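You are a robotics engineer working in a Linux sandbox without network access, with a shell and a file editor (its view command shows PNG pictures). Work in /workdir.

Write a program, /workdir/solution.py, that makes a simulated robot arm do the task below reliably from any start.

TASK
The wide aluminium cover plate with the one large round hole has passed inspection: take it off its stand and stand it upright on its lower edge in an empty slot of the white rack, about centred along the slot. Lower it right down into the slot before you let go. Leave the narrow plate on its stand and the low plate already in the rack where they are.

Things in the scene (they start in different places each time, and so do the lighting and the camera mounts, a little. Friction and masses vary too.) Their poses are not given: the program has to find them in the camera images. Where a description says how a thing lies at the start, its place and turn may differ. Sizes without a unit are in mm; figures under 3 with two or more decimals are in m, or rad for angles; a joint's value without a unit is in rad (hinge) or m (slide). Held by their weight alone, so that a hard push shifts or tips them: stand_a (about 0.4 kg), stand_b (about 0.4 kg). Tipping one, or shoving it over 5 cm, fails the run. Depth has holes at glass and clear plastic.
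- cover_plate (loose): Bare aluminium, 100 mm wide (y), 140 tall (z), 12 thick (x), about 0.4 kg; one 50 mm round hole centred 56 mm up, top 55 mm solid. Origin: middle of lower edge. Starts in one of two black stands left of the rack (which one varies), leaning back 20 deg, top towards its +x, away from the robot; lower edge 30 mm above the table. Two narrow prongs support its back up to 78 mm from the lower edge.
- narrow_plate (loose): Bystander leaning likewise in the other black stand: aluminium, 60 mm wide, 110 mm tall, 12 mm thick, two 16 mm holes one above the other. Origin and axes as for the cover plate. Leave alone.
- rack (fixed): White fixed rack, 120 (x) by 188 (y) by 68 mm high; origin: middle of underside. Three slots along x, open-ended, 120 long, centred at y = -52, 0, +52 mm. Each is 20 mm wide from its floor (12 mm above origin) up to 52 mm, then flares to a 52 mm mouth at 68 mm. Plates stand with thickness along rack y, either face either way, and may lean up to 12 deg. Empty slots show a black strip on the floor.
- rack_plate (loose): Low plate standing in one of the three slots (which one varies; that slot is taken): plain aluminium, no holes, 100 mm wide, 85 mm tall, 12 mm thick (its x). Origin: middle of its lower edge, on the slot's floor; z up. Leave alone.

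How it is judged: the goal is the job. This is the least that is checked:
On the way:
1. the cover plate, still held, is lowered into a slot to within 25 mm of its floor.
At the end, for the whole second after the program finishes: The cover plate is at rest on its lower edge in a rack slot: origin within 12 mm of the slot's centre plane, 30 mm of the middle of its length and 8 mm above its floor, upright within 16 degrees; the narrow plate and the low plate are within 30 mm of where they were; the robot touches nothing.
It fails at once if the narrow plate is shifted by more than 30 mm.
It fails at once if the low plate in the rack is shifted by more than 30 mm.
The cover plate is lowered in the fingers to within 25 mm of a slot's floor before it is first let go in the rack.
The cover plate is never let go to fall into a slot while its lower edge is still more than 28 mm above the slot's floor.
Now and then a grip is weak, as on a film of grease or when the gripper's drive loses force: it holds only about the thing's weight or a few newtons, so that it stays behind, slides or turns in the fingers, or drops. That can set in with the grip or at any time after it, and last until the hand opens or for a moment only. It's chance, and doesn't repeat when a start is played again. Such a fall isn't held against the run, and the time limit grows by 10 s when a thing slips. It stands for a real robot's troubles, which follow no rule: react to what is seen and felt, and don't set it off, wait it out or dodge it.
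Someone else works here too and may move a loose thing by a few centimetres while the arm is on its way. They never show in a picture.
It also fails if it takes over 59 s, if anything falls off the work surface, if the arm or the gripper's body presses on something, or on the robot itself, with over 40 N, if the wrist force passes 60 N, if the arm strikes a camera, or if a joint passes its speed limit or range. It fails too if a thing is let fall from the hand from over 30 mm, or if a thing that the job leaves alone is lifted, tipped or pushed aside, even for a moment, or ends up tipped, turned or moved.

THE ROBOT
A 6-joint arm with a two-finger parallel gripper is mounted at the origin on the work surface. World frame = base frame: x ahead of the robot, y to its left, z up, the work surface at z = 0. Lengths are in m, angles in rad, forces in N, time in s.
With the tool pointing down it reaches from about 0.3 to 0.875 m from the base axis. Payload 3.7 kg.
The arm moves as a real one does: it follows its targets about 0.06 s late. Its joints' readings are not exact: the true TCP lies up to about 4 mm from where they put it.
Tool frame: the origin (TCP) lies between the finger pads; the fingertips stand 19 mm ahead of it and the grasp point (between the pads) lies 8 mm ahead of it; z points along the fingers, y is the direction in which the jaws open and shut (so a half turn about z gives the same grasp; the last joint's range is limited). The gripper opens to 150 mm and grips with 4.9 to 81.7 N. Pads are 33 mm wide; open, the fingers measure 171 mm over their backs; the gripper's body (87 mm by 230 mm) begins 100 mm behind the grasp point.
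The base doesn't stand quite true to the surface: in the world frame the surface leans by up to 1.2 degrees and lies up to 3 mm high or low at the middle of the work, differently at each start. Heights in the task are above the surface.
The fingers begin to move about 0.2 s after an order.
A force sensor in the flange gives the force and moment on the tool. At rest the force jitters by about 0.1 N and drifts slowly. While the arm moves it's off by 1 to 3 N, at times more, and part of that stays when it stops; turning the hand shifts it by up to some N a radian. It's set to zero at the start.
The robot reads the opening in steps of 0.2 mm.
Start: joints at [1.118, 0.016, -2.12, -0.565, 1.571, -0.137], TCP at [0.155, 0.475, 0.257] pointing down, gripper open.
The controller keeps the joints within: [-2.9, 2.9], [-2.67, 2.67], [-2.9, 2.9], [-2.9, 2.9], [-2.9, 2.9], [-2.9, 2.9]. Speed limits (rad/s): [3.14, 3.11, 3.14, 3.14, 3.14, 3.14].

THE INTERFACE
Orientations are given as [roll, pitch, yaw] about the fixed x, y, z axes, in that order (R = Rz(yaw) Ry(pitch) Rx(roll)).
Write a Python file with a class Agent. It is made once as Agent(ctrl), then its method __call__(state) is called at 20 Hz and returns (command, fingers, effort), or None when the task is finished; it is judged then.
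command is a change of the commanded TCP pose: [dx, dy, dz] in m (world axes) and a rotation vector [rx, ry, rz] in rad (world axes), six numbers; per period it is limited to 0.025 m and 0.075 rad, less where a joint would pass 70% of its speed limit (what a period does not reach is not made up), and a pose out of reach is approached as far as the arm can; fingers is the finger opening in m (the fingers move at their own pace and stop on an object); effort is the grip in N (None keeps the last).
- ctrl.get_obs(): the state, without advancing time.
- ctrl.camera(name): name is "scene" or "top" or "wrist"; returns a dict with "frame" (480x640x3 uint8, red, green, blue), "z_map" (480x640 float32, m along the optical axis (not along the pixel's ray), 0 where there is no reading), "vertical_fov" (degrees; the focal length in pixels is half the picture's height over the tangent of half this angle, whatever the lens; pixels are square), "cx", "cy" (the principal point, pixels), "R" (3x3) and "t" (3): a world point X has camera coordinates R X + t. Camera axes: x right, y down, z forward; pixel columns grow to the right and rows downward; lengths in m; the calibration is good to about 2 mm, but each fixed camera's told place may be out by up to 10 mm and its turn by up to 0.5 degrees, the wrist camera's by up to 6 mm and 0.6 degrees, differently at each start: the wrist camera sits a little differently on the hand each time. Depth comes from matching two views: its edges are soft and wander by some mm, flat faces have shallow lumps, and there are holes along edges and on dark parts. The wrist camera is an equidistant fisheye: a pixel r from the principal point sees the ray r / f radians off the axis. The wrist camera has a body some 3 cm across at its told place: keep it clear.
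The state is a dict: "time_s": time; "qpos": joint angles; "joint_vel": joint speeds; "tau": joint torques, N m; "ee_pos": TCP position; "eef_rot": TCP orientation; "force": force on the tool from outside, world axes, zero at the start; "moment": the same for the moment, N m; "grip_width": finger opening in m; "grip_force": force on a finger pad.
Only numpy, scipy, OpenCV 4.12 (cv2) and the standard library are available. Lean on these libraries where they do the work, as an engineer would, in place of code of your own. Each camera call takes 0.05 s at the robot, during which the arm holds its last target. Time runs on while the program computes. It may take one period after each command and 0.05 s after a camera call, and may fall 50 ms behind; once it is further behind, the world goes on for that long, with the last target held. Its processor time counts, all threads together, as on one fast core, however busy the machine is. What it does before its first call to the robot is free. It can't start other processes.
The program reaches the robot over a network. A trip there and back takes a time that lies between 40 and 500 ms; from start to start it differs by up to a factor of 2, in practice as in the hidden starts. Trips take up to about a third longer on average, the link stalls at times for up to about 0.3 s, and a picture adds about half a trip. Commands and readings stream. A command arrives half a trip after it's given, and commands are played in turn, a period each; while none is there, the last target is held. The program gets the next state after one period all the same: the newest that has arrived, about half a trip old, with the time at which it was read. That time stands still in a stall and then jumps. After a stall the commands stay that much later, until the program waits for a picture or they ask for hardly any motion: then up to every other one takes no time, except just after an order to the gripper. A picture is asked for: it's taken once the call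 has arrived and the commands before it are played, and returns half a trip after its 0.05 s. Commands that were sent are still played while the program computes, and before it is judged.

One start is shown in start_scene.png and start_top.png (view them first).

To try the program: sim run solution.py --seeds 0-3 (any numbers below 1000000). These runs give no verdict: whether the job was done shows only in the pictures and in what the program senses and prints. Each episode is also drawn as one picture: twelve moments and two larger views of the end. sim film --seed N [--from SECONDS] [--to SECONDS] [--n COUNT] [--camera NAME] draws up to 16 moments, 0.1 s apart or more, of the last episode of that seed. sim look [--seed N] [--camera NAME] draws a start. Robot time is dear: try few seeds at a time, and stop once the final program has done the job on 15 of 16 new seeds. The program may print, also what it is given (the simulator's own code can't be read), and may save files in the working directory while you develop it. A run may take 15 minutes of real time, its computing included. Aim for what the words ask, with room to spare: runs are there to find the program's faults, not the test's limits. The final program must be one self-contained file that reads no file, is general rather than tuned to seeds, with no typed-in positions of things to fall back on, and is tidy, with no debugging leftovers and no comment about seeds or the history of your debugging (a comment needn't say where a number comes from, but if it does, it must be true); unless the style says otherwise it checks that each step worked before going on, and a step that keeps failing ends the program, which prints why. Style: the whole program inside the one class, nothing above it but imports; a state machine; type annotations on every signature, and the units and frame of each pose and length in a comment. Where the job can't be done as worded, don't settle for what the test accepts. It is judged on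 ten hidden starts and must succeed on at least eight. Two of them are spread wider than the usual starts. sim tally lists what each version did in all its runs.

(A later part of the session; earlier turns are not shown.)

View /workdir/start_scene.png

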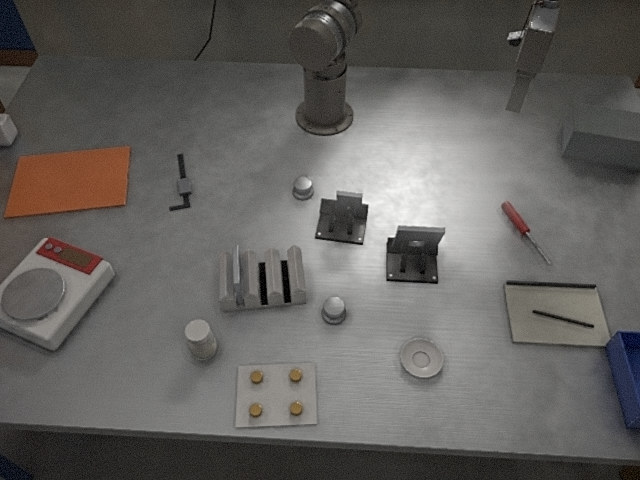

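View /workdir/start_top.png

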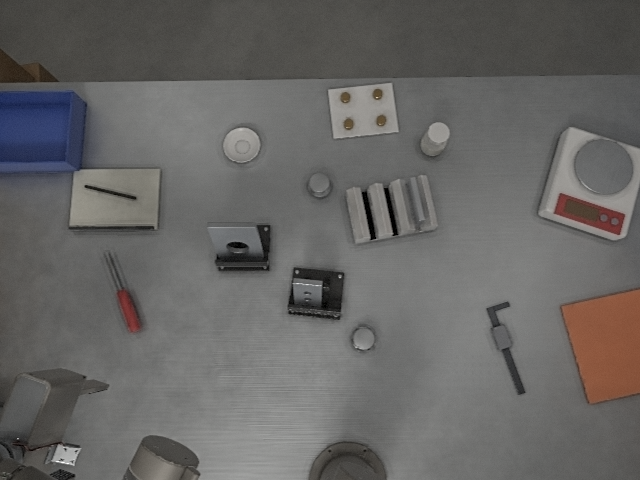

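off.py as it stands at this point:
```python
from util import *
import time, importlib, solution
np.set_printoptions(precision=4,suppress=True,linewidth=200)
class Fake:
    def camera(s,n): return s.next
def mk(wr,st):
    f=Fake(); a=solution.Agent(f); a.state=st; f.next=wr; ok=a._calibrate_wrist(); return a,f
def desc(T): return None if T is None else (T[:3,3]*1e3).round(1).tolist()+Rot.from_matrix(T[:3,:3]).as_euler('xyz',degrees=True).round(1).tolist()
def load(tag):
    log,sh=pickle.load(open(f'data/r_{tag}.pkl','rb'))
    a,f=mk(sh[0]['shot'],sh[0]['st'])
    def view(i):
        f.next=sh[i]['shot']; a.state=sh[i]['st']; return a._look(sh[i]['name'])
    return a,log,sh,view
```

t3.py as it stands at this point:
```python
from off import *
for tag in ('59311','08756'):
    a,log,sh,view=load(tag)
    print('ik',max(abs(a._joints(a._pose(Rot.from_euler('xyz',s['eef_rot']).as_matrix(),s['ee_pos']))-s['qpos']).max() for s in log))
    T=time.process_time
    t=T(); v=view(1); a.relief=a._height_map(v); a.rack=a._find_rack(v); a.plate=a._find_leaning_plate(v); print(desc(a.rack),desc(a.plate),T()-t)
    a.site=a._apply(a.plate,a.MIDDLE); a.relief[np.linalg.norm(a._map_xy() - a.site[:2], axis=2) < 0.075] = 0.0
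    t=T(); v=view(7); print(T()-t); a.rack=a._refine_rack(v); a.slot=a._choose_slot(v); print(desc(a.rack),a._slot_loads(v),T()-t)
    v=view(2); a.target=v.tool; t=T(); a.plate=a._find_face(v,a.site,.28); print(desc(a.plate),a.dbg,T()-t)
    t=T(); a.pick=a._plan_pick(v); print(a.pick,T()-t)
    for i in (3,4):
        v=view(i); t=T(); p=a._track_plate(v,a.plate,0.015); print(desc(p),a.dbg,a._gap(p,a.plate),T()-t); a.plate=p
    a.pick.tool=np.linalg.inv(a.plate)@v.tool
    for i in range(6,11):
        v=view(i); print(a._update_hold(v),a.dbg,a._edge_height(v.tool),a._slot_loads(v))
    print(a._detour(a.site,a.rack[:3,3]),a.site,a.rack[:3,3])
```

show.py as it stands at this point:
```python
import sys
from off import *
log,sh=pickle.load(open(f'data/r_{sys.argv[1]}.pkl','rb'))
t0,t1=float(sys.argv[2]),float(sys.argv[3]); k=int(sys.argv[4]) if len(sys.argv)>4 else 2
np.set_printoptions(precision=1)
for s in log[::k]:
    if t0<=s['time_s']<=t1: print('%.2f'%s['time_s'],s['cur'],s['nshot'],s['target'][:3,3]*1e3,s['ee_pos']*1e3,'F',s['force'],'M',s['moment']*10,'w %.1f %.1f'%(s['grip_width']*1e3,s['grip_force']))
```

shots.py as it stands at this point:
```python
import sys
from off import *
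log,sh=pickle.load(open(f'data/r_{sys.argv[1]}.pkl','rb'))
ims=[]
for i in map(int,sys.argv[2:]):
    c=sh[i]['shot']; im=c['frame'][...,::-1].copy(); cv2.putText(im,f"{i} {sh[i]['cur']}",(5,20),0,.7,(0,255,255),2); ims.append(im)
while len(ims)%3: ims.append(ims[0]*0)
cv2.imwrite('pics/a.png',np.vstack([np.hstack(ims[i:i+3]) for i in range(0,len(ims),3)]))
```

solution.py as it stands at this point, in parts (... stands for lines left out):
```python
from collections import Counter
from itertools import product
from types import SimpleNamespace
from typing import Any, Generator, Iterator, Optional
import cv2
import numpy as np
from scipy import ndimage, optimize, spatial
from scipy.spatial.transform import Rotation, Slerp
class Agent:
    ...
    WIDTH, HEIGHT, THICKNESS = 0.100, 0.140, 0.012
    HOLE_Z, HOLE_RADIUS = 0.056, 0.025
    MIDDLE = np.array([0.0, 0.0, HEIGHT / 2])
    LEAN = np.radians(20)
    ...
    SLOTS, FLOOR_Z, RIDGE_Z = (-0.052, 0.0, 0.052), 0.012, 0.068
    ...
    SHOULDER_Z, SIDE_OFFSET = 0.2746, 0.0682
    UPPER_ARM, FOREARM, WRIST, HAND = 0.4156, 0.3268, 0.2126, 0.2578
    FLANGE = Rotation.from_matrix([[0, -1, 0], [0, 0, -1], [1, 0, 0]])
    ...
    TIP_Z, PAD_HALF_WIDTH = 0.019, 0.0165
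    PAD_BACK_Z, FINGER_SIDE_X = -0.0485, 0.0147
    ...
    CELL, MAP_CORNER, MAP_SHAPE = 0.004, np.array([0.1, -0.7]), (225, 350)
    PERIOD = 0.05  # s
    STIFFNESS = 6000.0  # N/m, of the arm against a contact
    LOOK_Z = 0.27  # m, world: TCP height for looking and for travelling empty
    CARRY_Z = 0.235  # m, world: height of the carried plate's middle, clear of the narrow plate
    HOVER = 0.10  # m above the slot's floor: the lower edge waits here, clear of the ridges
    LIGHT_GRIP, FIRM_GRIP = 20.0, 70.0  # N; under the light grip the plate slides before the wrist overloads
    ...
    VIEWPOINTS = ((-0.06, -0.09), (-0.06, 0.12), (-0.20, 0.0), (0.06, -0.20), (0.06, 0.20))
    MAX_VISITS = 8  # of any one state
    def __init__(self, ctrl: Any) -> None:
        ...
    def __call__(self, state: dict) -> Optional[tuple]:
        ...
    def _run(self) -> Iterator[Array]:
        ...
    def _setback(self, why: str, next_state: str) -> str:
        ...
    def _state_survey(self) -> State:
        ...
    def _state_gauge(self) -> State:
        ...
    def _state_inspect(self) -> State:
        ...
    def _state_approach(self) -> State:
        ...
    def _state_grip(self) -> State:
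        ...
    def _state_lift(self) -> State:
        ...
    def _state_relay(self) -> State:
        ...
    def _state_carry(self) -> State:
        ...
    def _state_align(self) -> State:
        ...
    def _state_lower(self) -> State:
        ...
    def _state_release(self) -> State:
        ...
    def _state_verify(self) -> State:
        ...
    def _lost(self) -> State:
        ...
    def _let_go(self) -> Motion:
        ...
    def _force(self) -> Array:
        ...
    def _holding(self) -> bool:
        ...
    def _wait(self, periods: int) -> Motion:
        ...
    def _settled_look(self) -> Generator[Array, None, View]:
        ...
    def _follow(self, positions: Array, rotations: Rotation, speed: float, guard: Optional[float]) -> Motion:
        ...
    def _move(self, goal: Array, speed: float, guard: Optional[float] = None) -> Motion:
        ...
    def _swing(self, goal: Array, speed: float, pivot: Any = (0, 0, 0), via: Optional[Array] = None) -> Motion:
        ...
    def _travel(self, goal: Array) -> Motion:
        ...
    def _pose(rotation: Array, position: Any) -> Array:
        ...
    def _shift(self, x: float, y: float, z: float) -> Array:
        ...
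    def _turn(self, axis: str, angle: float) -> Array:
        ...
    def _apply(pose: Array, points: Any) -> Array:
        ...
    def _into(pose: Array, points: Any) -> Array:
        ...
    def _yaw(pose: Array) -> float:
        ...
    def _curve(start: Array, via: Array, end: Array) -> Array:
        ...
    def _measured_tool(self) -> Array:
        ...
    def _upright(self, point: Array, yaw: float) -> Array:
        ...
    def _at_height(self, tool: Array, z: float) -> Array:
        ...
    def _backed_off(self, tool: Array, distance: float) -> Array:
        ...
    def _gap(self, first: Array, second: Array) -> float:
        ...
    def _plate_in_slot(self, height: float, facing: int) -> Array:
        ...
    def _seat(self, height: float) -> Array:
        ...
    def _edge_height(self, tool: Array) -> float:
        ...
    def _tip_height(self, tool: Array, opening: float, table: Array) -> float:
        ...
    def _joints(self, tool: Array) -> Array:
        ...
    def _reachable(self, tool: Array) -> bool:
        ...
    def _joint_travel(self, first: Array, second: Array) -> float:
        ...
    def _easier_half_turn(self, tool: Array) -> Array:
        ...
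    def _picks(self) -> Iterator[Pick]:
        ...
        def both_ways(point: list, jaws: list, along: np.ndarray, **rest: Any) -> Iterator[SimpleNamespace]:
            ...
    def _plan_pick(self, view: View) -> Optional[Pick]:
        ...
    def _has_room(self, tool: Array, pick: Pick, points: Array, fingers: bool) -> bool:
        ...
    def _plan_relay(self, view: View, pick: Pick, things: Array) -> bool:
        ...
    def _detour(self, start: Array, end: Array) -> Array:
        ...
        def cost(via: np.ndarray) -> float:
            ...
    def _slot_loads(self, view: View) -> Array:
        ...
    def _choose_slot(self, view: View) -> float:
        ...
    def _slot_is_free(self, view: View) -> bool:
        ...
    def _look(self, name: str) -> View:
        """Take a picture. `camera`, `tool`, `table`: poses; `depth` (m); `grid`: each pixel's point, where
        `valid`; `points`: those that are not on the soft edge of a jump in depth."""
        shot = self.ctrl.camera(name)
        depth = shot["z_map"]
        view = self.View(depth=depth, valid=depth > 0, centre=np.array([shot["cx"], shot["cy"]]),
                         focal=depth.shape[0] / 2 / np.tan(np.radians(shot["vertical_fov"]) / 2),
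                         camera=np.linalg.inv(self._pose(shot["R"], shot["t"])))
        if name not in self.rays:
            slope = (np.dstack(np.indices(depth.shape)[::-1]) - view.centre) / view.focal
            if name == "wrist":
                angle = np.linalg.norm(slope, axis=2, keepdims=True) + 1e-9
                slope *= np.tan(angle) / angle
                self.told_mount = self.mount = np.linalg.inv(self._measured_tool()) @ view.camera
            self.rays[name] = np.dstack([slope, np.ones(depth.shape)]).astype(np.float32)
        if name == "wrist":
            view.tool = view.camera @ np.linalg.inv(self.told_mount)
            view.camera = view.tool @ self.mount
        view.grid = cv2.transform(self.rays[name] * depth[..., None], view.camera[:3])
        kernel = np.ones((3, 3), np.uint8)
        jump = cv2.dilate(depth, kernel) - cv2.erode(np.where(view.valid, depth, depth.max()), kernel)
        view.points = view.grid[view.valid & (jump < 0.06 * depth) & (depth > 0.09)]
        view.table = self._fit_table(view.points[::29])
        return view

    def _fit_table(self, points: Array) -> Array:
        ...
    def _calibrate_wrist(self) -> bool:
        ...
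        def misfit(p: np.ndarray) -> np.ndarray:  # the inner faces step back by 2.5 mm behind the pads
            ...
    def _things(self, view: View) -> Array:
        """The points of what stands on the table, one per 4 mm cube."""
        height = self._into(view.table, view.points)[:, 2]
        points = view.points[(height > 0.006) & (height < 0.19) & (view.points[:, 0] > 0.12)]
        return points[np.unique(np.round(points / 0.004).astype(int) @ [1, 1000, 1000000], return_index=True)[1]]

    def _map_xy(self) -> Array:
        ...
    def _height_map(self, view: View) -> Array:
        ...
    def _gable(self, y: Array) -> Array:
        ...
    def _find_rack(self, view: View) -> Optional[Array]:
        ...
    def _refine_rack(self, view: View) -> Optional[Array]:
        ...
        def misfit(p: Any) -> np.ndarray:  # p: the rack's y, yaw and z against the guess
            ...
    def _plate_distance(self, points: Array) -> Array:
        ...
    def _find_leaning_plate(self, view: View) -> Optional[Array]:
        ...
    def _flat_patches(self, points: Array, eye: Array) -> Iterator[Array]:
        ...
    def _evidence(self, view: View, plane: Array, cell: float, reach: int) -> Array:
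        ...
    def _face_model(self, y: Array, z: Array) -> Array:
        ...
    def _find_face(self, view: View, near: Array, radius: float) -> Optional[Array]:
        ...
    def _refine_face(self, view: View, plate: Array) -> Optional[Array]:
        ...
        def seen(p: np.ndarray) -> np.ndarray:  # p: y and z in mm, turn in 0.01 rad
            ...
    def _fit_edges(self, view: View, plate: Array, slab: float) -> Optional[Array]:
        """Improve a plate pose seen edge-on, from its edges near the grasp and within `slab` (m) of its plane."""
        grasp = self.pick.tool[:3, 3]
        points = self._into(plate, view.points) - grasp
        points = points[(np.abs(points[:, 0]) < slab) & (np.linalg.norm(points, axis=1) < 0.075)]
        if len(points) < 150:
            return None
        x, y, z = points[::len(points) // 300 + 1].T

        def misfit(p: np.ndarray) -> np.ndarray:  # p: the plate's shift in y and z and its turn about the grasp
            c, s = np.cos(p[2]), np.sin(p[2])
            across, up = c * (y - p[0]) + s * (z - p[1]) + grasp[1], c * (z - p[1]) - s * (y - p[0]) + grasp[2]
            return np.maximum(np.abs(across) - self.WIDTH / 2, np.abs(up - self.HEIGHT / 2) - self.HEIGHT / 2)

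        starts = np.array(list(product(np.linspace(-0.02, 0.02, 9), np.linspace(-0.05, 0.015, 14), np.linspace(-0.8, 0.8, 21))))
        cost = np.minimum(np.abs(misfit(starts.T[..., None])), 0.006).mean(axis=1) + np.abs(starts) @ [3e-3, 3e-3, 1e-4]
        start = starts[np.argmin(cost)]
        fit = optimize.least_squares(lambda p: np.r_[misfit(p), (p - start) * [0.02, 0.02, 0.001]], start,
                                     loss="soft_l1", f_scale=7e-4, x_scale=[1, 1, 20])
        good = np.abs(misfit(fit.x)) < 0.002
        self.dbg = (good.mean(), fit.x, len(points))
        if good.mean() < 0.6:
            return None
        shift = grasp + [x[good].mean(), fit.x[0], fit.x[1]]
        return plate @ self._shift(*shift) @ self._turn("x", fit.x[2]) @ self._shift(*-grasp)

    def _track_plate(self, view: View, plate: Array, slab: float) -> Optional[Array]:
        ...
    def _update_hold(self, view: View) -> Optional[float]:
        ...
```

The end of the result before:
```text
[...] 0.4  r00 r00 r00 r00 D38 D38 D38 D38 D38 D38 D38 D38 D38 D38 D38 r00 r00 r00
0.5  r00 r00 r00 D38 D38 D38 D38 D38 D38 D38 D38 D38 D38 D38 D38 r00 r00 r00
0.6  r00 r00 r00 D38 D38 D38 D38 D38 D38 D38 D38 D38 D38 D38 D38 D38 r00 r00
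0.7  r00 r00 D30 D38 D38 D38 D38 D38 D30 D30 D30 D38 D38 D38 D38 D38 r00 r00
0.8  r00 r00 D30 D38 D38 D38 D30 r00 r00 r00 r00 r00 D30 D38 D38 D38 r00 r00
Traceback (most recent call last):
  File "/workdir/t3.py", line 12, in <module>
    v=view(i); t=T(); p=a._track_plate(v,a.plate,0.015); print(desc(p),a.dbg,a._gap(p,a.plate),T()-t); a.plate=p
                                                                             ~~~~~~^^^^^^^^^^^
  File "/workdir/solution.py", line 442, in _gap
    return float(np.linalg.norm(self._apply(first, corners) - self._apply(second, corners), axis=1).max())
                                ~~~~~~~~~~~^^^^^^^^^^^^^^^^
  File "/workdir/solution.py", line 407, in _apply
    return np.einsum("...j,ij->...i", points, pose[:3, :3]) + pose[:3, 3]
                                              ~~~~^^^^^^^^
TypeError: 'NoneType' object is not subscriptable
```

```bash
cd /workdir; cat > t5.py <<'E'
from off import *
a,log,sh,view=load('08756')
v=view(1); a.plate=a._find_leaning_plate(v); a.site=a._apply(a.plate,a.MIDDLE)
v=view(2); a.plate=a._find_face(v,a.site,.28)
Q=a._into(a.plate,a._things(v)); Q=Q[abs(Q[:,1])<0.02]
d=v.depth; k=np.ones((3,3),np.uint8); jump=cv2.dilate(d,k)-cv2.erode(np.where(v.valid,d,d.max()),k)
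S=a._into(a.plate,v.grid[v.valid&(jump<0.02*d)]); S=S[abs(S[:,1])<0.02]
A=a._into(a.plate,v.points); A=A[abs(A[:,1])<0.02]
cv2.imwrite('pics/a.png',scat([A[:,[0,2]]*[1,-1],S[:,[0,2]]*[1,-1]],[(0,0,255),(0,0,0)],((-.08,.1),(-.17,.04)),4000))
E
python3 t5.py
```

View /workdir/pics/a.png

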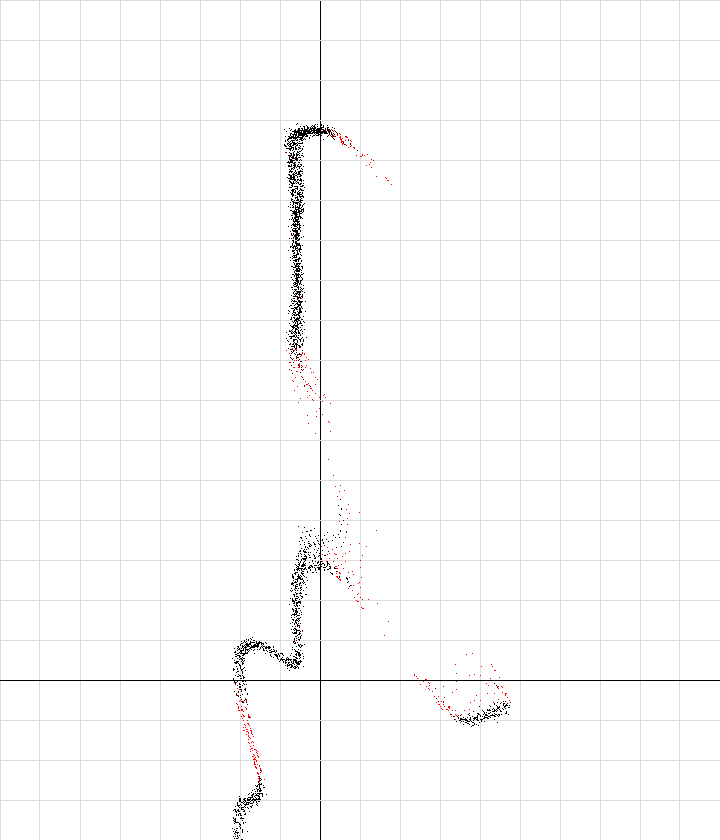

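```bash
cd /workdir; python3 - <<'E'
s=open('solution.py').read()
s=s.replace('''        view.points = view.grid[view.valid & (jump < 0.06 * depth) & (depth > 0.09)]
''','''        view.points = view.grid[(depth > 0.09) & (jump < 0.06 * depth)]
        view.sure = view.grid[(depth > 0.09) & (jump < 0.022 * depth)]
''')
s=s.replace('''`valid`; `points`: those that are not on the soft edge of a jump in depth."""''','''`valid`; `points`: those that are not on the soft edge of a jump in depth; `sure`: the same, more strictly."""''')
s=s.replace('''        height = self._into(view.table, view.points)[:, 2]
        points = view.points[(height > 0.006) & (height < 0.19) & (view.points[:, 0] > 0.12)]''','''        height = self._into(view.table, view.sure)[:, 2]
        points = view.sure[(height > 0.006) & (height < 0.19) & (view.sure[:, 0] > 0.12)]''')
open('solution.py','w').write(s)
E
python3 t3.py | tail -14; cat solution.py devtail.py > dev.py; sim run dev.py --seeds 2-7
```

```text
[584.6, -172.6, 3.4, 0.2, 0.9, 8.2] [1158    3    0] 0.07783760199999978
[434.5, 175.9, 37.2, 0.0, 20.8, 13.1] (np.float32(0.9001121), np.float32(-0.8872394), np.float32(0.022395512)) 0.1425378420000003
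namespace(tool=array([[ 0.   ,  1.   ,  0.   ,  0.   ],
       [ 1.   ,  0.   , -0.   ,  0.   ],
       [-0.   ,  0.   , -1.   ,  0.112],
       [ 0.   ,  0.   ,  0.   ,  1.   ]]), spot=None, span=0.012, opening=0.045, effort=20.0, direct=True, cost=0.0, facing=-1) 0.04497410299999993
[435.1, 175.8, 34.3, -0.1, 20.8, 13.1] (np.float64(0.7992700729927007), array([ 0.    , -0.0026, -0.002 ]), 2465) 0.003065846248937443 0.05851602800000011
[434.6, 178.0, 34.2, 0.7, 20.8, 13.1] (np.float64(0.7993311036789298), array([ 0.0008, -0.0001,  0.0128]), 4479) 0.0023660541351596307 0.04921037100000003
0.0023384643130491736 (np.float64(1.0), array([-0.0009, -0.    , -0.0123]), 2691) 0.028904992908468128 [0 0 0]
0.000379604635228983 (np.float64(0.9933333333333333), array([-0.0003, -0.0001,  0.0019]), 2699) 0.15555992818370193 [1158    3    0]
0.0003854947418626342 (np.float64(0.9963768115942029), array([ 0.0004, -0.0001, -0.0004]), 2760) 0.06895841840809777 [2093    0    0]
0.0002512157839680247 (np.float64(0.9927797833935018), array([ 0.   ,  0.   , -0.002]), 2764) 0.006706262382112346 [3120    0   20]
0.001596491333316024 (np.float64(0.9963636363636363), array([-0.0004,  0.0001, -0.01  ]), 2749) -0.00027175606024211485 [3245    0   47]
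[0.6141 0.0862 0.0476] [0.4436 0.1949 0.0917] [ 0.5846 -0.1726  0.0034]
seed 2: ran (29.08 s, 0.19 s of it while the program computed)
  peaks (forces smoothed over 0.04 s; joint_speed as a share of its limit): {'wrist_N': 17.52, 'joint_speed': 0.5}
  printed:
    [0.0 survey #0] [0.0 gauge #2] [4.6 inspect #3] [7.3 approach #4] [11.9 grip #6] [12.7 lift #6] [14.0 carry #7] [18.0 align #7] [19.4 lower #8] [24.3 release #10] [25.8 verify #10] The cover plate stands in the rack.
    
    tag 51405
seed 3: ran (28.05 s, 0.19 s of it while the program computed)
  peaks (forces smoothed over 0.04 s; joint_speed as a share of its limit): {'wrist_N': 13.19, 'joint_speed': 0.44}
  printed:
    [0.0 survey #0] [0.0 gauge #2] [4.3 inspect #3] [7.0 approach #4] [11.2 grip #6] [12.0 lift #6] [13.3 carry #7] [17.5 align #7] [18.8 lower #8] [23.5 release #10] [24.9 verify #10] The cover plate stands in the rack.
    
    tag 26280
seed 4: ran (29.32 s, 0.14 s of it while the program computed)
  peaks (forces smoothed over 0.04 s; joint_speed as a share of its limit): {'wrist_N': 11.72, 'joint_speed': 0.51}
  printed:
    [0.0 survey #0] [0.0 gauge #2] [4.8 inspect #3] [7.4 approach #4] [12.0 grip #6] [12.9 lift #6] [14.3 carry #7] [18.1 align #7] [19.6 lower #8] [24.5 release #10] [25.9 verify #10] The cover plate stands in the rack.
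    
    tag 69527
seed 5: ran (41.68 s, 0.21 s of it while the program computed)
  peaks (forces smoothed over 0.04 s; joint_speed as a share of its limit): {'wrist_N': 18.63, 'joint_speed': 0.52}
  printed:
    [0.0 survey #0] [0.0 gauge #2] [4.8 inspect #3] [7.8 approach #4] [12.5 grip #6] [13.4 lift #6] 16.4 s: the plate slipped as it was lifted
    [16.4 inspect #7] [18.4 approach #8] [23.1 grip #10] [24.1 lift #10] [25.6 carry #11] [30.1 align #11] [31.6 lower #12] [36.6 release #14] [38.2 verify #14] The cover plate stands in the rack.
    
    tag 32029
seed 6: ran (26.57 s, 0.06 s of it while the program computed)
  peaks (forces smoothed over 0.04 s; joint_speed as a share of its limit): {'wrist_N': 25.88, 'joint_speed': 0.47}
  printed:
    [0.0 survey #0] [0.0 gauge #2] [4.1 inspect #3] [6.3 approach #4] [10.5 grip #6] [11.3 lift #6] [12.7 carry #7] [16.2 align #7] 17.1 s: the plate has slipped by 7 mm
    [17.5 lower #8] [22.1 release #10] [23.5 verify #10] The cover plate stands in the rack.
    
    tag 05941
seed 7: ran (31.28 s, 0.25 s of it while the program computed)
  peaks (forces smoothed over 0.04 s; joint_speed as a share of its limit): {'wrist_N': 14.48, 'joint_speed': 0.48}
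  printed:
    [0.0 survey #0] [0.0 gauge #2] [5.0 inspect #3] [8.0 approach #4] [12.8 grip #6] [13.6 lift #6] [15.1 carry #7] [19.8 align #7] [21.3 lower #8] [26.1 release #10] [27.7 verify #10] The cover plate stands in the rack.
    
    tag 90675
seed 2 drawn, picture: /workdir/pics/film_14_2.png
seed 3 drawn, picture: /workdir/pics/film_14_3.png
seed 4 drawn, picture: /workdir/pics/film_14_4.png
seed 5 drawn, picture: /workdir/pics/film_14_5.png
seed 6 drawn, picture: /workdir/pics/film_14_6.png
seed 7 drawn, picture: /workdir/pics/film_14_7.png
6 run
```

```bash
cd /workdir; cat > holds.py <<'E'
import sys
from off import *
for tag in sys.argv[1:]:
    a,log,sh,view=load(tag); print(tag,desc(a.mount))
    for i,s in enumerate(sh):
        if s['pick'].get('tool') is not None: print(i,s['cur'],'%.1f'%s['st']['time_s'],desc(s['pick']['tool']),s['pick']['span'],'plate',desc(s['plate']),'rack',desc(s['rack']))
E
python3 holds.py 32029 05941; python3 show.py 32029 12.8 15.5 3;python3 show.py 05941 11 22.5 4; python3 shots.py 32029 5 6 7 8 9 10
```

View /workdir/pics/film_14_6.png

```text
32029 [73.8, 9.8, -193.2, -13.3, 0.0, 89.9]
4 approach 8.9 [0.0, 0.0, 112.0, 180.0, 0.0, 90.0] 0.012 plate [409.0, 351.3, 40.7, 1.7, 19.9, 8.6] rack [587.7, -219.7, -2.6, 0.9, -0.2, 1.4]
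5 approach 11.6 [0.0, 0.0, 112.0, 180.0, 0.0, 90.0] 0.012 plate [408.0, 348.8, 37.9, 0.9, 19.9, 8.6] rack [587.7, -219.7, -2.6, 0.9, -0.2, 1.4]
6 lift 13.9 [0.2, -0.7, 111.5, 180.0, 0.4, 90.0] 0.012 plate [407.8, 350.2, 38.5, 1.2, 19.9, 8.6] rack [587.7, -219.7, -2.6, 0.9, -0.2, 1.4]
7 inspect 17.5 [0.0, -0.4, 124.5, -180.0, 0.0, 90.0] 0.012 plate [407.8, 350.2, 38.5, 1.2, 19.9, 8.6] rack [587.7, -219.7, -2.6, 0.9, -0.2, 1.4]
8 approach 19.5 [0.0, 0.0, 112.0, 180.0, 0.0, 90.0] 0.012 plate [408.9, 351.6, 41.0, 1.9, 20.0, 8.8] rack [587.7, -219.7, -2.6, 0.9, -0.2, 1.4]
9 approach 22.3 [0.0, 0.0, 112.0, 180.0, 0.0, 90.0] 0.012 plate [408.1, 349.0, 38.1, 1.1, 20.0, 8.8] rack [587.7, -219.7, -2.6, 0.9, -0.2, 1.4]
10 lift 24.7 [-0.4, -1.8, 111.4, 180.0, 0.1, 90.0] 0.012 plate [408.4, 351.1, 38.6, 1.2, 20.0, 8.8] rack [587.7, -219.7, -2.6, 0.9, -0.2, 1.4]
11 align 30.3 [0.0, -1.1, 111.6, 180.0, -0.3, 90.0] 0.012 plate [408.4, 351.1, 38.6, 1.2, 20.0, 8.8] rack [587.7, -219.7, -2.6, 0.9, -0.2, 1.4]
12 lower 33.2 [0.0, -1.0, 111.6, 180.0, -0.3, 90.0] 0.012 plate [408.4, 351.1, 38.6, 1.2, 20.0, 8.8] rack [587.7, -219.9, -2.3, 0.9, -0.2, 1.4]
13 lower 35.5 [0.0, -0.9, 111.7, 180.0, -0.1, 90.0] 0.012 plate [408.4, 351.1, 38.6, 1.2, 20.0, 8.8] rack [587.7, -219.9, -2.3, 0.9, -0.2, 1.4]
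14 verify 39.1 [0.0, -1.0, 111.6, 180.0, -0.7, 90.0] 0.012 plate [408.4, 351.1, 38.6, 1.2, 20.0, 8.8] rack [587.7, -219.9, -2.3, 0.9, -0.2, 1.4]
05941 [75.2, 9.2, -185.4, -13.3, 0.0, 89.9]
4 approach 7.5 [0.0, 0.0, 112.0, 180.0, 0.0, 90.0] 0.012 plate [443.7, 144.4, 38.9, -0.1, 21.0, -12.8] rack [461.9, -205.5, 4.5, 0.4, 0.8, 4.1]
5 approach 9.9 [0.0, 0.0, 112.0, 180.0, 0.0, 90.0] 0.012 plate [444.4, 149.7, 36.9, 0.4, 21.0, -12.8] rack [461.9, -205.5, 4.5, 0.4, 0.8, 4.1]
6 lift 11.9 [-0.4, 4.5, 111.6, 180.0, -0.3, 90.0] 0.012 plate [443.7, 144.6, 37.1, 0.0, 21.0, -12.8] rack [461.9, -205.5, 4.5, 0.4, 0.8, 4.1]
7 align 16.4 [0.0, 4.8, 112.2, 180.0, -0.5, 90.0] 0.012 plate [443.7, 144.6, 37.1, 0.0, 21.0, -12.8] rack [461.9, -205.5, 4.5, 0.4, 0.8, 4.1]
8 lower 19.0 [0.0, 5.1, 117.8, 180.0, 0.3, 90.0] 0.012 plate [443.7, 144.6, 37.1, 0.0, 21.0, -12.8] rack [461.9, -205.9, 4.6, 0.4, 0.8, 4.5]
9 lower 21.2 [0.0, 5.2, 117.7, 180.0, 0.1, 90.0] 0.012 plate [443.7, 144.6, 37.1, 0.0, 21.0, -12.8] rack [461.9, -205.9, 4.6, 0.4, 0.8, 4.5]
10 verify 24.4 [0.0, 4.9, 117.6, 180.0, -0.5, 90.0] 0.012 plate [443.7, 144.6, 37.1, 0.0, 21.0, -12.8] rack [461.9, -205.9, 4.6, 0.4, 0.8, 4.5]
12.91 grip 6 [445.8 352.9 143.2] [446.  353.3 143.6] F [ 1.5 -0.8  0.2] M [-0.2 -4.2  0.8] w 44.9 0.0
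13.05 grip 6 [445.8 352.9 143.2] [446.  353.3 143.6] F [ 1.4 -0.7  0.6] M [-0.3 -4.1  0.7] w 44.9 0.0
13.21 grip 6 [445.8 352.9 143.2] [446.1 353.3 143.7] F [ 1.4 -0.8  0.4] M [-0.2 -4.1  0.8] w 37.8 0.0
13.37 lift 6 [446.  352.9 143.5] [446.  353.4 143.7] F [-2.  -1.6  8.5] M [-1.9 11.7  3.3] w 11.9 22.5
13.50 lift 6 [447.9 353.2 148.8] [446.  353.5 143.7] F [ 0.4 -1.7  1.6] M [-1.2 -0.7  1.6] w 11.9 20.0
13.62 lift 6 [449.8 353.5 154.2] [446.1 353.5 143.8] F [ 0.3 -1.7  1.5] M [-1.  -1.1  1.1] w 11.9 20.0
13.80 lift 6 [449.9 353.5 154.5] [446.1 353.5 143.8] F [ 0.2 -1.3  1.3] M [-0.9 -0.9  1.3] w 11.9 20.0
13.95 lift 7 [449.9 353.5 154.5] [446.  353.5 144.1] F [ 1.4 -1.  -2.7] M [ 0.2 -7.   0.7] w 11.9 20.0
14.82 lift 7 [449.9 353.5 154.4] [450.5 354.3 155.8] F [1.1 0.6 2. ] M [ 3.2 -2.3 -0.1] w 11.9 20.0
14.97 lift 7 [449.8 353.5 154.3] [450.5 354.1 155.7] F [1.8 0.8 2.3] M [ 2.8 -3.9 -0. ] w 11.9 20.0
15.12 lift 7 [449.8 353.5 154.3] [450.5 353.9 155.6] F [2.1 0.5 2.2] M [ 2.8 -5.   0. ] w 11.9 20.0
15.26 lift 7 [449.8 353.5 154.3] [450.5 353.9 155.5] F [2.1 0.6 2.2] M [ 2.8 -5.7 -0.2] w 11.9 20.0
15.41 lift 7 [449.8 353.5 154.3] [450.4 353.7 155.4] F [2.8 0.1 2. ] M [ 2.2 -7.4  0.2] w 11.9 20.0
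11.14 grip 6 [483.3 140.2 141.5] [483.5 140.6 142.1] F [-1.7  0.6  0.6] M [-0.8 -3.3 -0.5] w 34.1 0.0
11.34 lift 6 [483.8 140.  142.9] [483.5 140.6 142.1] F [-1.   0.5 -0.1] M [-1.5 -6.2 -0.3] w 11.9 20.0
11.53 lift 6 [486.9 139.3 151.2] [483.5 140.6 142.1] F [-1.   0.3 -1. ] M [-1.7 -6.3 -0.2] w 11.9 20.0
11.71 lift 6 [487.5 139.2 152.7] [483.5 140.6 142.3] F [-1.3  0.5 -2.2] M [-1.5 -6.  -0.4] w 11.9 20.0
12.54 lift 7 [487.5 139.2 152.7] [487.9 139.7 153.9] F [-1.7 -0.1 -2.4] M [-1.6 -6.  -0.3] w 11.9 20.0
12.76 carry 7 [489.  138.8 156.9] [487.8 139.7 153.8] F [-1.6  0.2 -2.4] M [-1.4 -6.1 -0.3] w 11.9 20.0
12.96 carry 7 [494.6 137.6 171.8] [487.8 139.7 153.5] F [-1.   0.4 -2.6] M [-1.4 -6.2 -0.4] w 11.9 20.0
13.16 carry 7 [496.2 137.2 176.4] [487.4 139.1 155.8] F [-1.8  0.9 -4.4] M [-1.5 -5.9 -0.2] w 11.9 20.0
13.35 carry 7 [496.2 137.2 196. ] [495.4 138.1 172.7] F [-2.5  0.  -2.5] M [-0.4 -3.1 -0.6] w 11.9 20.0
13.53 carry 7 [496.2 137.2 235. ] [497.1 137.6 177.6] F [-1.4  0.4 -3.5] M [-1.4 -6.1 -0.3] w 11.9 20.0
13.75 carry 7 [496.2 137.2 268.7] [494.5 137.4 194.3] F [-0.6  0.3 -3.6] M [-1.7 -6.3 -0.2] w 11.9 20.0
13.95 carry 7 [496.2 137.  274.4] [496.3 137.5 235.7] F [-1.7  0.3 -3. ] M [-1.3 -6.1 -0.3] w 11.9 20.0
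14.16 carry 7 [495.1 121.4 274.5] [497.3 137.6 271.6] F [-1.1  1.1 -0.7] M [-1.  -5.4 -0.3] w 11.9 20.0
14.34 carry 7 [491.6  71.1 274.9] [496.6 137.5 276. ] F [-0.9  1.2 -2.3] M [-0.9 -6.4 -0.4] w 11.9 20.0
14.55 carry 7 [486.9  12.3 275.5] [495.  122.6 273.9] F [-0.5  2.4 -2.6] M [ 0.7 -6.3 -1.1] w 11.9 20.0
14.59 carry 7 [481.6 -44.6 276. ] [494.5 114.4 274.1] F [-0.1  2.6 -2.3] M [ 0.6 -6.1 -1.1] w 11.9 20.0
14.95 carry 7 [476.3 -92.2 276.5] [487.8  39.2 275.7] F [-0.3 -1.  -3.3] M [-2.4 -5.   0.4] w 11.9 20.0
15.16 carry 7 [ 470.9 -129.6  276.8] [486.8   0.9 275.8] F [ 1.6  0.7 -3.2] M [-2.2 -4.2  0.4] w 11.9 20.0
15.34 carry 7 [ 467.  -150.9  277. ] [481.5 -51.5 276.6] F [ 1.8 -2.5 -2.2] M [-2.8 -3.6  0.8] w 11.9 20.0
15.52 carry 7 [ 466.3 -154.5  277.1] [476.8 -92.4 277. ] F [ 2.2 -4.  -2.3] M [-2.6 -2.7  0.9] w 11.9 20.0
15.75 carry 7 [ 466.3 -154.5  266.4] [ 470.7 -134.4  277.2] F [ 3.1 -5.2 -2.7] M [-2.7 -1.7  1.5] w 11.9 20.0
15.95 carry 7 [ 466.3 -154.5  239.6] [ 467.  -151.3  277. ] F [ 2.1 -5.1 -2.7] M [-2.6 -1.   1.6] w 11.9 20.0
16.16 carry 7 [ 466.3 -154.5  228.9] [ 467.2 -153.5  277.6] F [ 2.5 -4.4 -2.4] M [-1.6 -1.1  1.9] w 11.9 20.0
16.36 align 7 [ 466.3 -154.5  228.9] [ 467.6 -154.   263.2] F [ 3.1 -5.  -1.8] M [-1.8 -1.1  1.9] w 11.9 20.0
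17.05 align 8 [ 466.3 -154.5  228.5] [ 466.5 -154.   229.6] F [ 3.  -5.  -2.6] M [-1.8 -1.2  2. ] w 11.9 20.0
17.29 align 8 [ 466.  -154.8  214.8] [ 466.5 -154.   229.6] F [ 2.6 -4.8 -2.9] M [-1.7 -1.3  2. ] w 11.9 20.0
17.49 lower 8 [ 465.9 -154.9  209.2] [ 466.8 -154.2  229.8] F [ 3.6 -4.7 -2.7] M [-1.8 -0.8  2. ] w 11.7 70.0
17.68 lower 8 [ 465.8 -154.8  199.4] [ 466.8 -155.4  218.2] F [ 2.7 -4.7 -4.2] M [-2.2 -1.6  2.1] w 11.7 70.0
17.87 lower 8 [ 465.6 -154.8  187.8] [ 465.4 -154.5  208.5] F [ 3.2 -5.1 -3.1] M [-1.5 -1.1  2.1] w 11.7 70.0
18.09 lower 8 [ 465.4 -154.7  176.1] [ 466.3 -154.6  200.9] F [ 3.3 -4.8 -2.8] M [-1.6 -1.4  2. ] w 11.7 70.0
18.28 lower 8 [ 465.3 -154.6  164.5] [ 465.7 -154.3  188.6] F [ 3.3 -5.1 -2.3] M [-1.8 -1.2  1.8] w 11.7 70.0
18.49 lower 8 [ 465.1 -154.6  152.8] [ 465.7 -154.2  176.7] F [ 2.9 -4.7 -2.2] M [-1.9 -1.2  1.9] w 11.7 70.0
18.69 lower 8 [ 465.  -154.5  143. ] [ 465.5 -154.2  165.1] F [ 3.5 -5.  -1.9] M [-1.7 -1.4  2. ] w 11.7 70.0
18.88 lower 8 [ 465.  -154.5  142.6] [ 465.4 -154.1  154.4] F [ 2.4 -5.3 -2.9] M [-1.7 -1.2  1.8] w 11.7 70.0
19.58 lower 9 [ 465.  -154.5  142.6] [ 465.  -153.9  143.2] F [ 3.3 -5.1 -2.3] M [-1.7 -1.5  2. ] w 11.7 70.0
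19.77 lower 9 [ 464.9 -154.5  138.9] [ 465.2 -154.   143.3] F [ 3.2 -4.9 -2.4] M [-1.7 -1.5  2. ] w 11.7 70.0
19.98 lower 9 [ 464.9 -154.5  137.9] [ 465.2 -154.   143.4] F [ 2.8 -4.5 -2.5] M [-1.6 -0.8  1.9] w 11.7 70.0
20.15 lower 9 [ 464.9 -154.5  136.5] [ 466.2 -154.3  141.7] F [ 3.5 -4.1 -1.8] M [-1.6 -1.8  1.8] w 11.7 70.0
20.36 lower 9 [ 464.9 -154.5  135.1] [ 465.4 -153.8  139.1] F [ 2.9 -5.1 -2.5] M [-1.9 -1.5  1.7] w 11.7 70.0
20.58 lower 9 [ 464.9 -154.4  133.7] [ 465.4 -154.   138.5] F [ 2.9 -4.9 -1.6] M [-2.  -1.2  2. ] w 11.7 70.0
20.76 lower 9 [ 464.8 -154.4  132.3] [ 465.1 -154.   136.9] F [ 2.8 -4.9 -2.1] M [-1.7 -1.4  1.9] w 11.7 70.0
20.98 lower 9 [ 464.8 -154.4  131.3] [ 465.4 -154.1  135.6] F [ 1.9 -4.2  2.8] M [0.4 4.8 1.3] w 11.7 70.0
21.18 lower 10 [ 464.8 -154.4  131.3] [ 466.3 -154.6  135.5] F [-0.1 -3.6 12.5] M [ 2.9 16.6  1. ] w 11.7 70.0
21.92 lower 10 [ 464.8 -154.4  132.6] [ 467.8 -155.4  135.4] F [-2.8 -2.1 25.5] M [ 7.4 27.7  1. ] w 11.7 70.0
22.12 release 10 [ 464.8 -154.5  135.3] [ 467.8 -155.4  135.4] F [-3.1 -2.2 25.5] M [ 7.4 27.8  1.1] w 11.7 70.0
22.32 release 10 [ 464.8 -154.5  135.3] [ 467.  -155.   135.7] F [ 4.4 -6.1  3.1] M [-5.3 -3.8  2.1] w 11.7 70.0
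```

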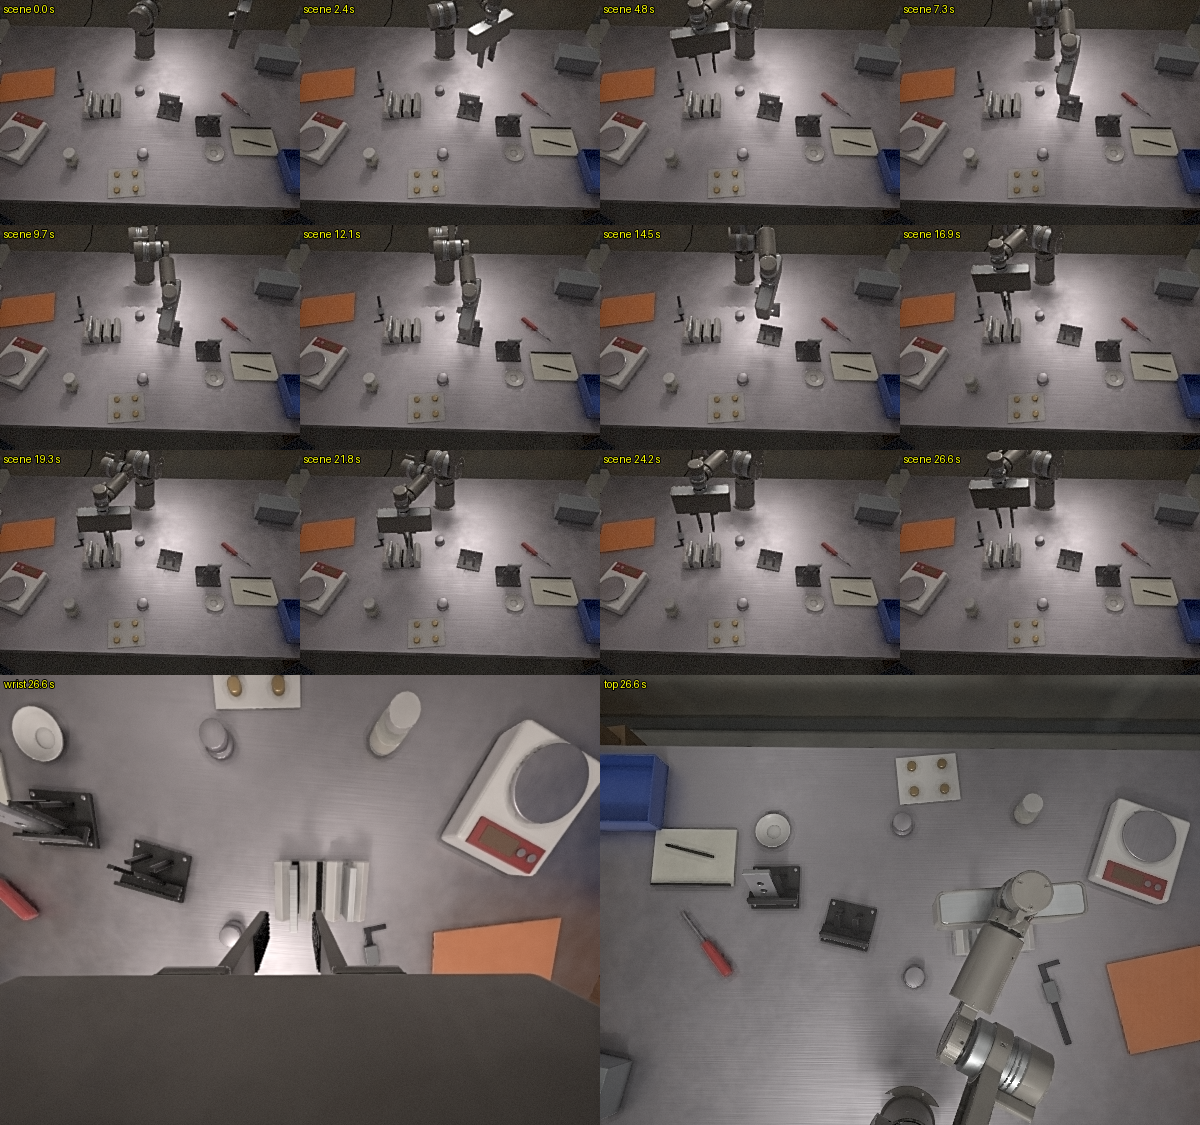

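```bash
cd /workdir; cat > t6.py <<'E'
from off import *
rows=[]
for tag in ('05941','32029'):
    a,log,sh,view=load(tag); pl=sh[4]['plate']; ims=[]
    for i in (4,5):
        v=view(i); A=a._into(pl,v.points); S=a._into(pl,v.sure); A=A[abs(A[:,0])<0.015];S=S[abs(S[:,0])<0.015]
        ims.append(scat([A[:,[1,2]]*[1,-1],S[:,[1,2]]*[1,-1]],[(0,0,255),(0,0,0)],((-.08,.08),(-.16,-.03)),4000))
        ims.append(scat([A[:,[0,2]]*[1,-1],S[:,[0,2]]*[1,-1]],[(0,0,255),(0,0,0)],((-.02,.02),(-.16,-.03)),4000))
    rows.append(np.hstack(ims))
cv2.imwrite('pics/a.png',np.vstack(rows))
E
python3 t6.py
```

View /workdir/pics/a.png

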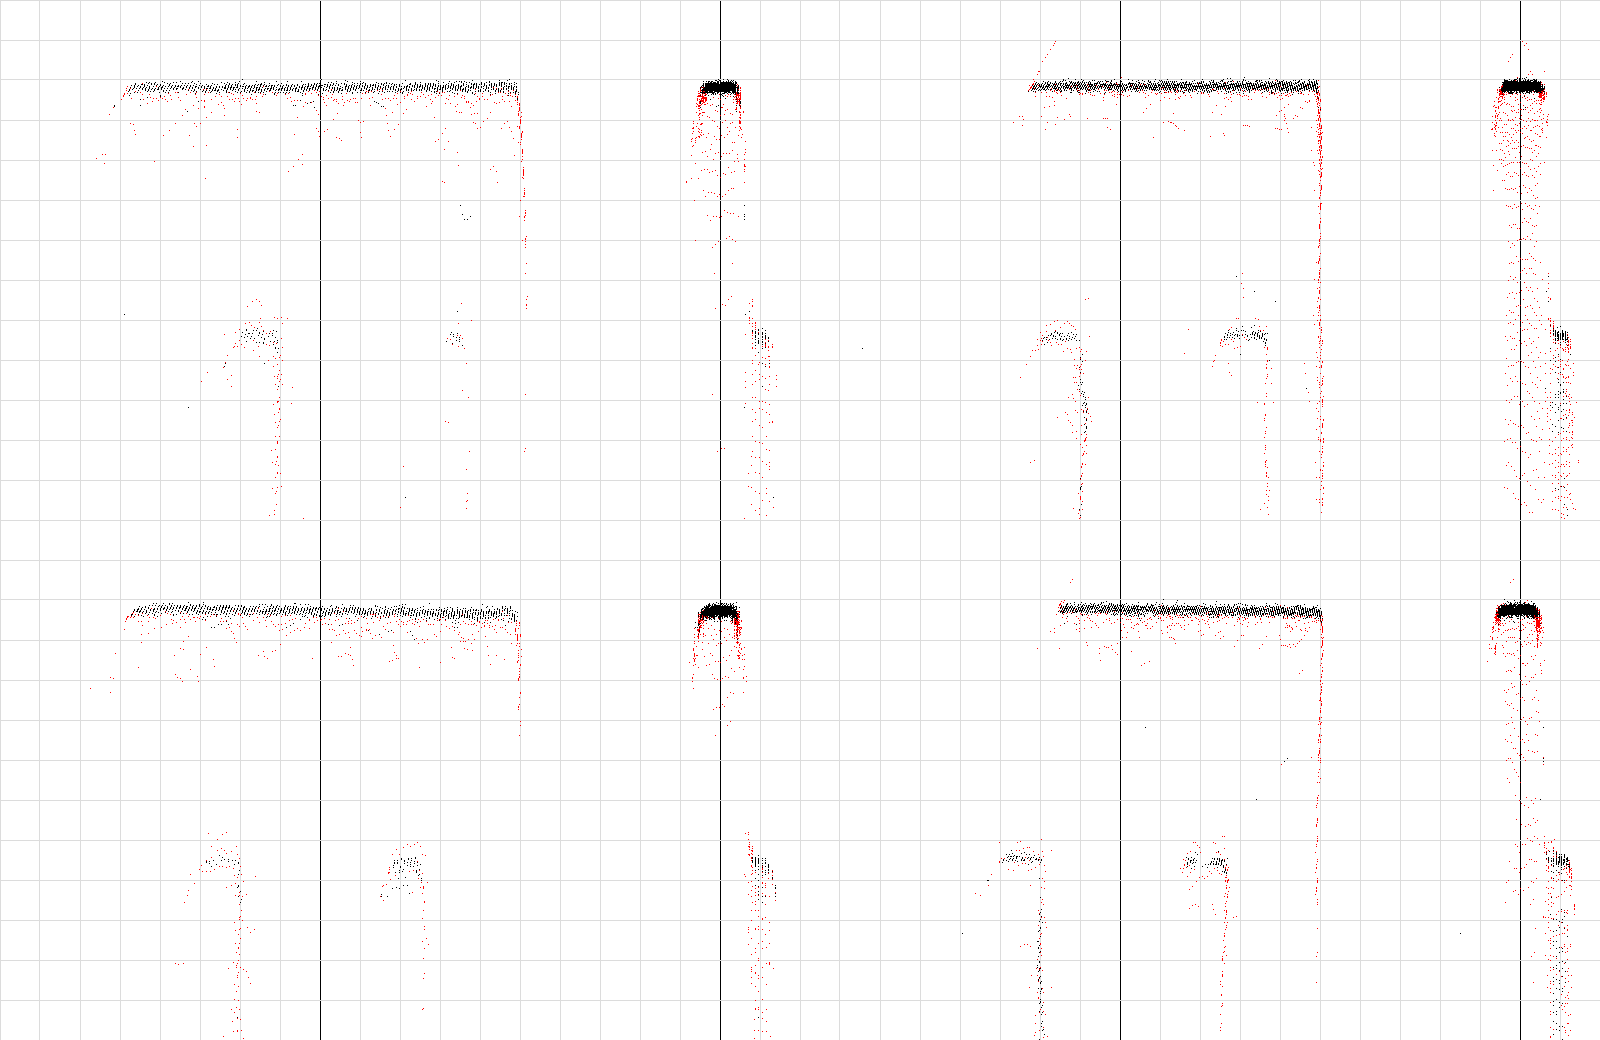

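```bash
cd /workdir; python3 - <<'E'
s=open('solution.py').read()
a=s.index("        x, y, z = points[::len(points) // 300 + 1].T")
b=s.index("        self.dbg = (good.mean(), fit.x, len(points))")
s=s[:a]+'''
        def misfit(p: np.ndarray, seen: np.ndarray) -> np.ndarray:  # p: shift in y and z, turn about the grasp
            y, z, c, s = seen[:, 1] - p[0], seen[:, 2] - p[1], np.cos(p[2]), np.sin(p[2])
            across, up = c * y + s * z + grasp[1], c * z - s * y + grasp[2] - self.HEIGHT / 2
            return np.maximum(np.abs(across) - self.WIDTH / 2, np.abs(up) - self.HEIGHT / 2)

        starts = np.array(list(product(np.linspace(-0.024, 0.024, 13), np.linspace(-0.048, 0.012, 16),
                                       np.linspace(-0.8, 0.8, 21))))
        cost = np.minimum(np.abs(misfit(starts.T[..., None], points[::len(points) // 200 + 1])), 0.004).mean(axis=1)
        start = starts[np.argmin(cost + np.abs(starts) @ [3e-3, 3e-3, 1e-4])]
        fit = optimize.least_squares(lambda p: np.r_[misfit(p, points), (p - start) * [0.05, 0.05, 0.002]], start,
                                     loss="cauchy", f_scale=0.001, x_scale=[1, 1, 20])
        good = np.abs(misfit(fit.x, points)) < 0.002
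'''+s[b:]
s=s.replace("shift = grasp + [x[good].mean(), fit.x[0], fit.x[1]]","shift = grasp + [points[good, 0].mean(), fit.x[0], fit.x[1]]")
open('solution.py','w').write(s)
E
cat > t7.py <<'E'
from off import *
rng=np.random.default_rng(0)
for tag in ('05941','32029','51405','26280','69527','90675'):
    a,log,sh,view=load(tag); pl=sh[4]['plate']; a.pick=solution.SimpleNamespace(**sh[4]['pick']); g=a.pick.tool[:3,3]
    print(tag,[ (desc(np.linalg.inv(pl)@a._fit_edges(view(i),pl,0.015)@a._shift(0,0,.14)),round(float(a.dbg[0]),2)) for i in (4,5)])
    k=[i for i,s in enumerate(sh) if s['cur']=='align'][0]; v=view(k); a.pick.tool=sh[k+1]['pick']['tool']; tr=v.tool@np.linalg.inv(a.pick.tool)
    out=[]
    for _ in range(12):
        d=a._shift(*g)@a._shift(0,rng.uniform(-.015,.015),rng.uniform(-.04,0.005))@a._turn('x',rng.uniform(-.6,.6))@a._shift(*-g)
        p=a._fit_edges(v,tr@np.linalg.inv(d),0.004); out.append(None if p is None else round(a._gap(p,tr)*1e3,1))
    print('   ',out)
E
python3 t7.py
```

```text
05941 [([0.1, 0.4, 138.0, 0.2, 0.0, 0.0], 0.82), ([0.5, -0.1, 138.3, 0.1, 0.0, 0.0], 0.86)]
    [0.5, 0.2, 0.3, 0.4, 0.5, 0.2, 0.5, 0.2, 0.3, 0.5, 0.5, 0.5]
32029 [([-0.2, -0.4, 137.1, -0.8, 0.0, 0.0], 0.78), ([-0.4, 0.3, 137.6, -0.8, 0.0, 0.0], 0.83)]
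    [0.4, 0.4, 0.5, 0.6, 0.3, 0.4, 0.5, 0.7, 0.6, 0.4, 0.3, 0.4]
51405 [([0.4, 1.7, 136.3, -0.9, 0.0, 0.0], 0.8), ([0.3, 1.3, 136.7, -1.0, 0.0, 0.0], 0.86)]
    [0.1, 0.1, 0.1, 0.1, 0.1, 0.2, 0.1, 0.1, 0.1, 0.1, 0.1, 0.1]
26280 [([2.3, -1.3, 137.8, 0.6, 0.0, -0.0], 0.8), ([2.7, -0.8, 137.9, 0.6, 0.0, -0.0], 0.82)]
    [0.2, 0.1, 0.1, 0.2, 0.2, 0.2, 0.1, 0.1, 0.2, 0.2, 0.2, 0.2]
69527 [([1.4, -1.7, 137.4, 0.2, 0.0, 0.0], 0.82), ([1.5, -0.5, 137.4, 0.1, 0.0, 0.0], 0.81)]
    [0.2, 0.2, 0.2, 0.2, 0.2, 0.2, 0.2, 0.2, 0.2, 0.3, 0.2, 0.2]
90675 [([0.7, -0.9, 137.2, 0.8, 0.0, -0.0], 0.79), ([0.7, -0.8, 137.8, 0.4, 0.0, 0.0], 0.82)]
    [0.3, 0.3, 0.3, 0.3, 0.3, 0.3, 0.3, 0.3, 0.3, 0.3, 0.3, 0.3]
```

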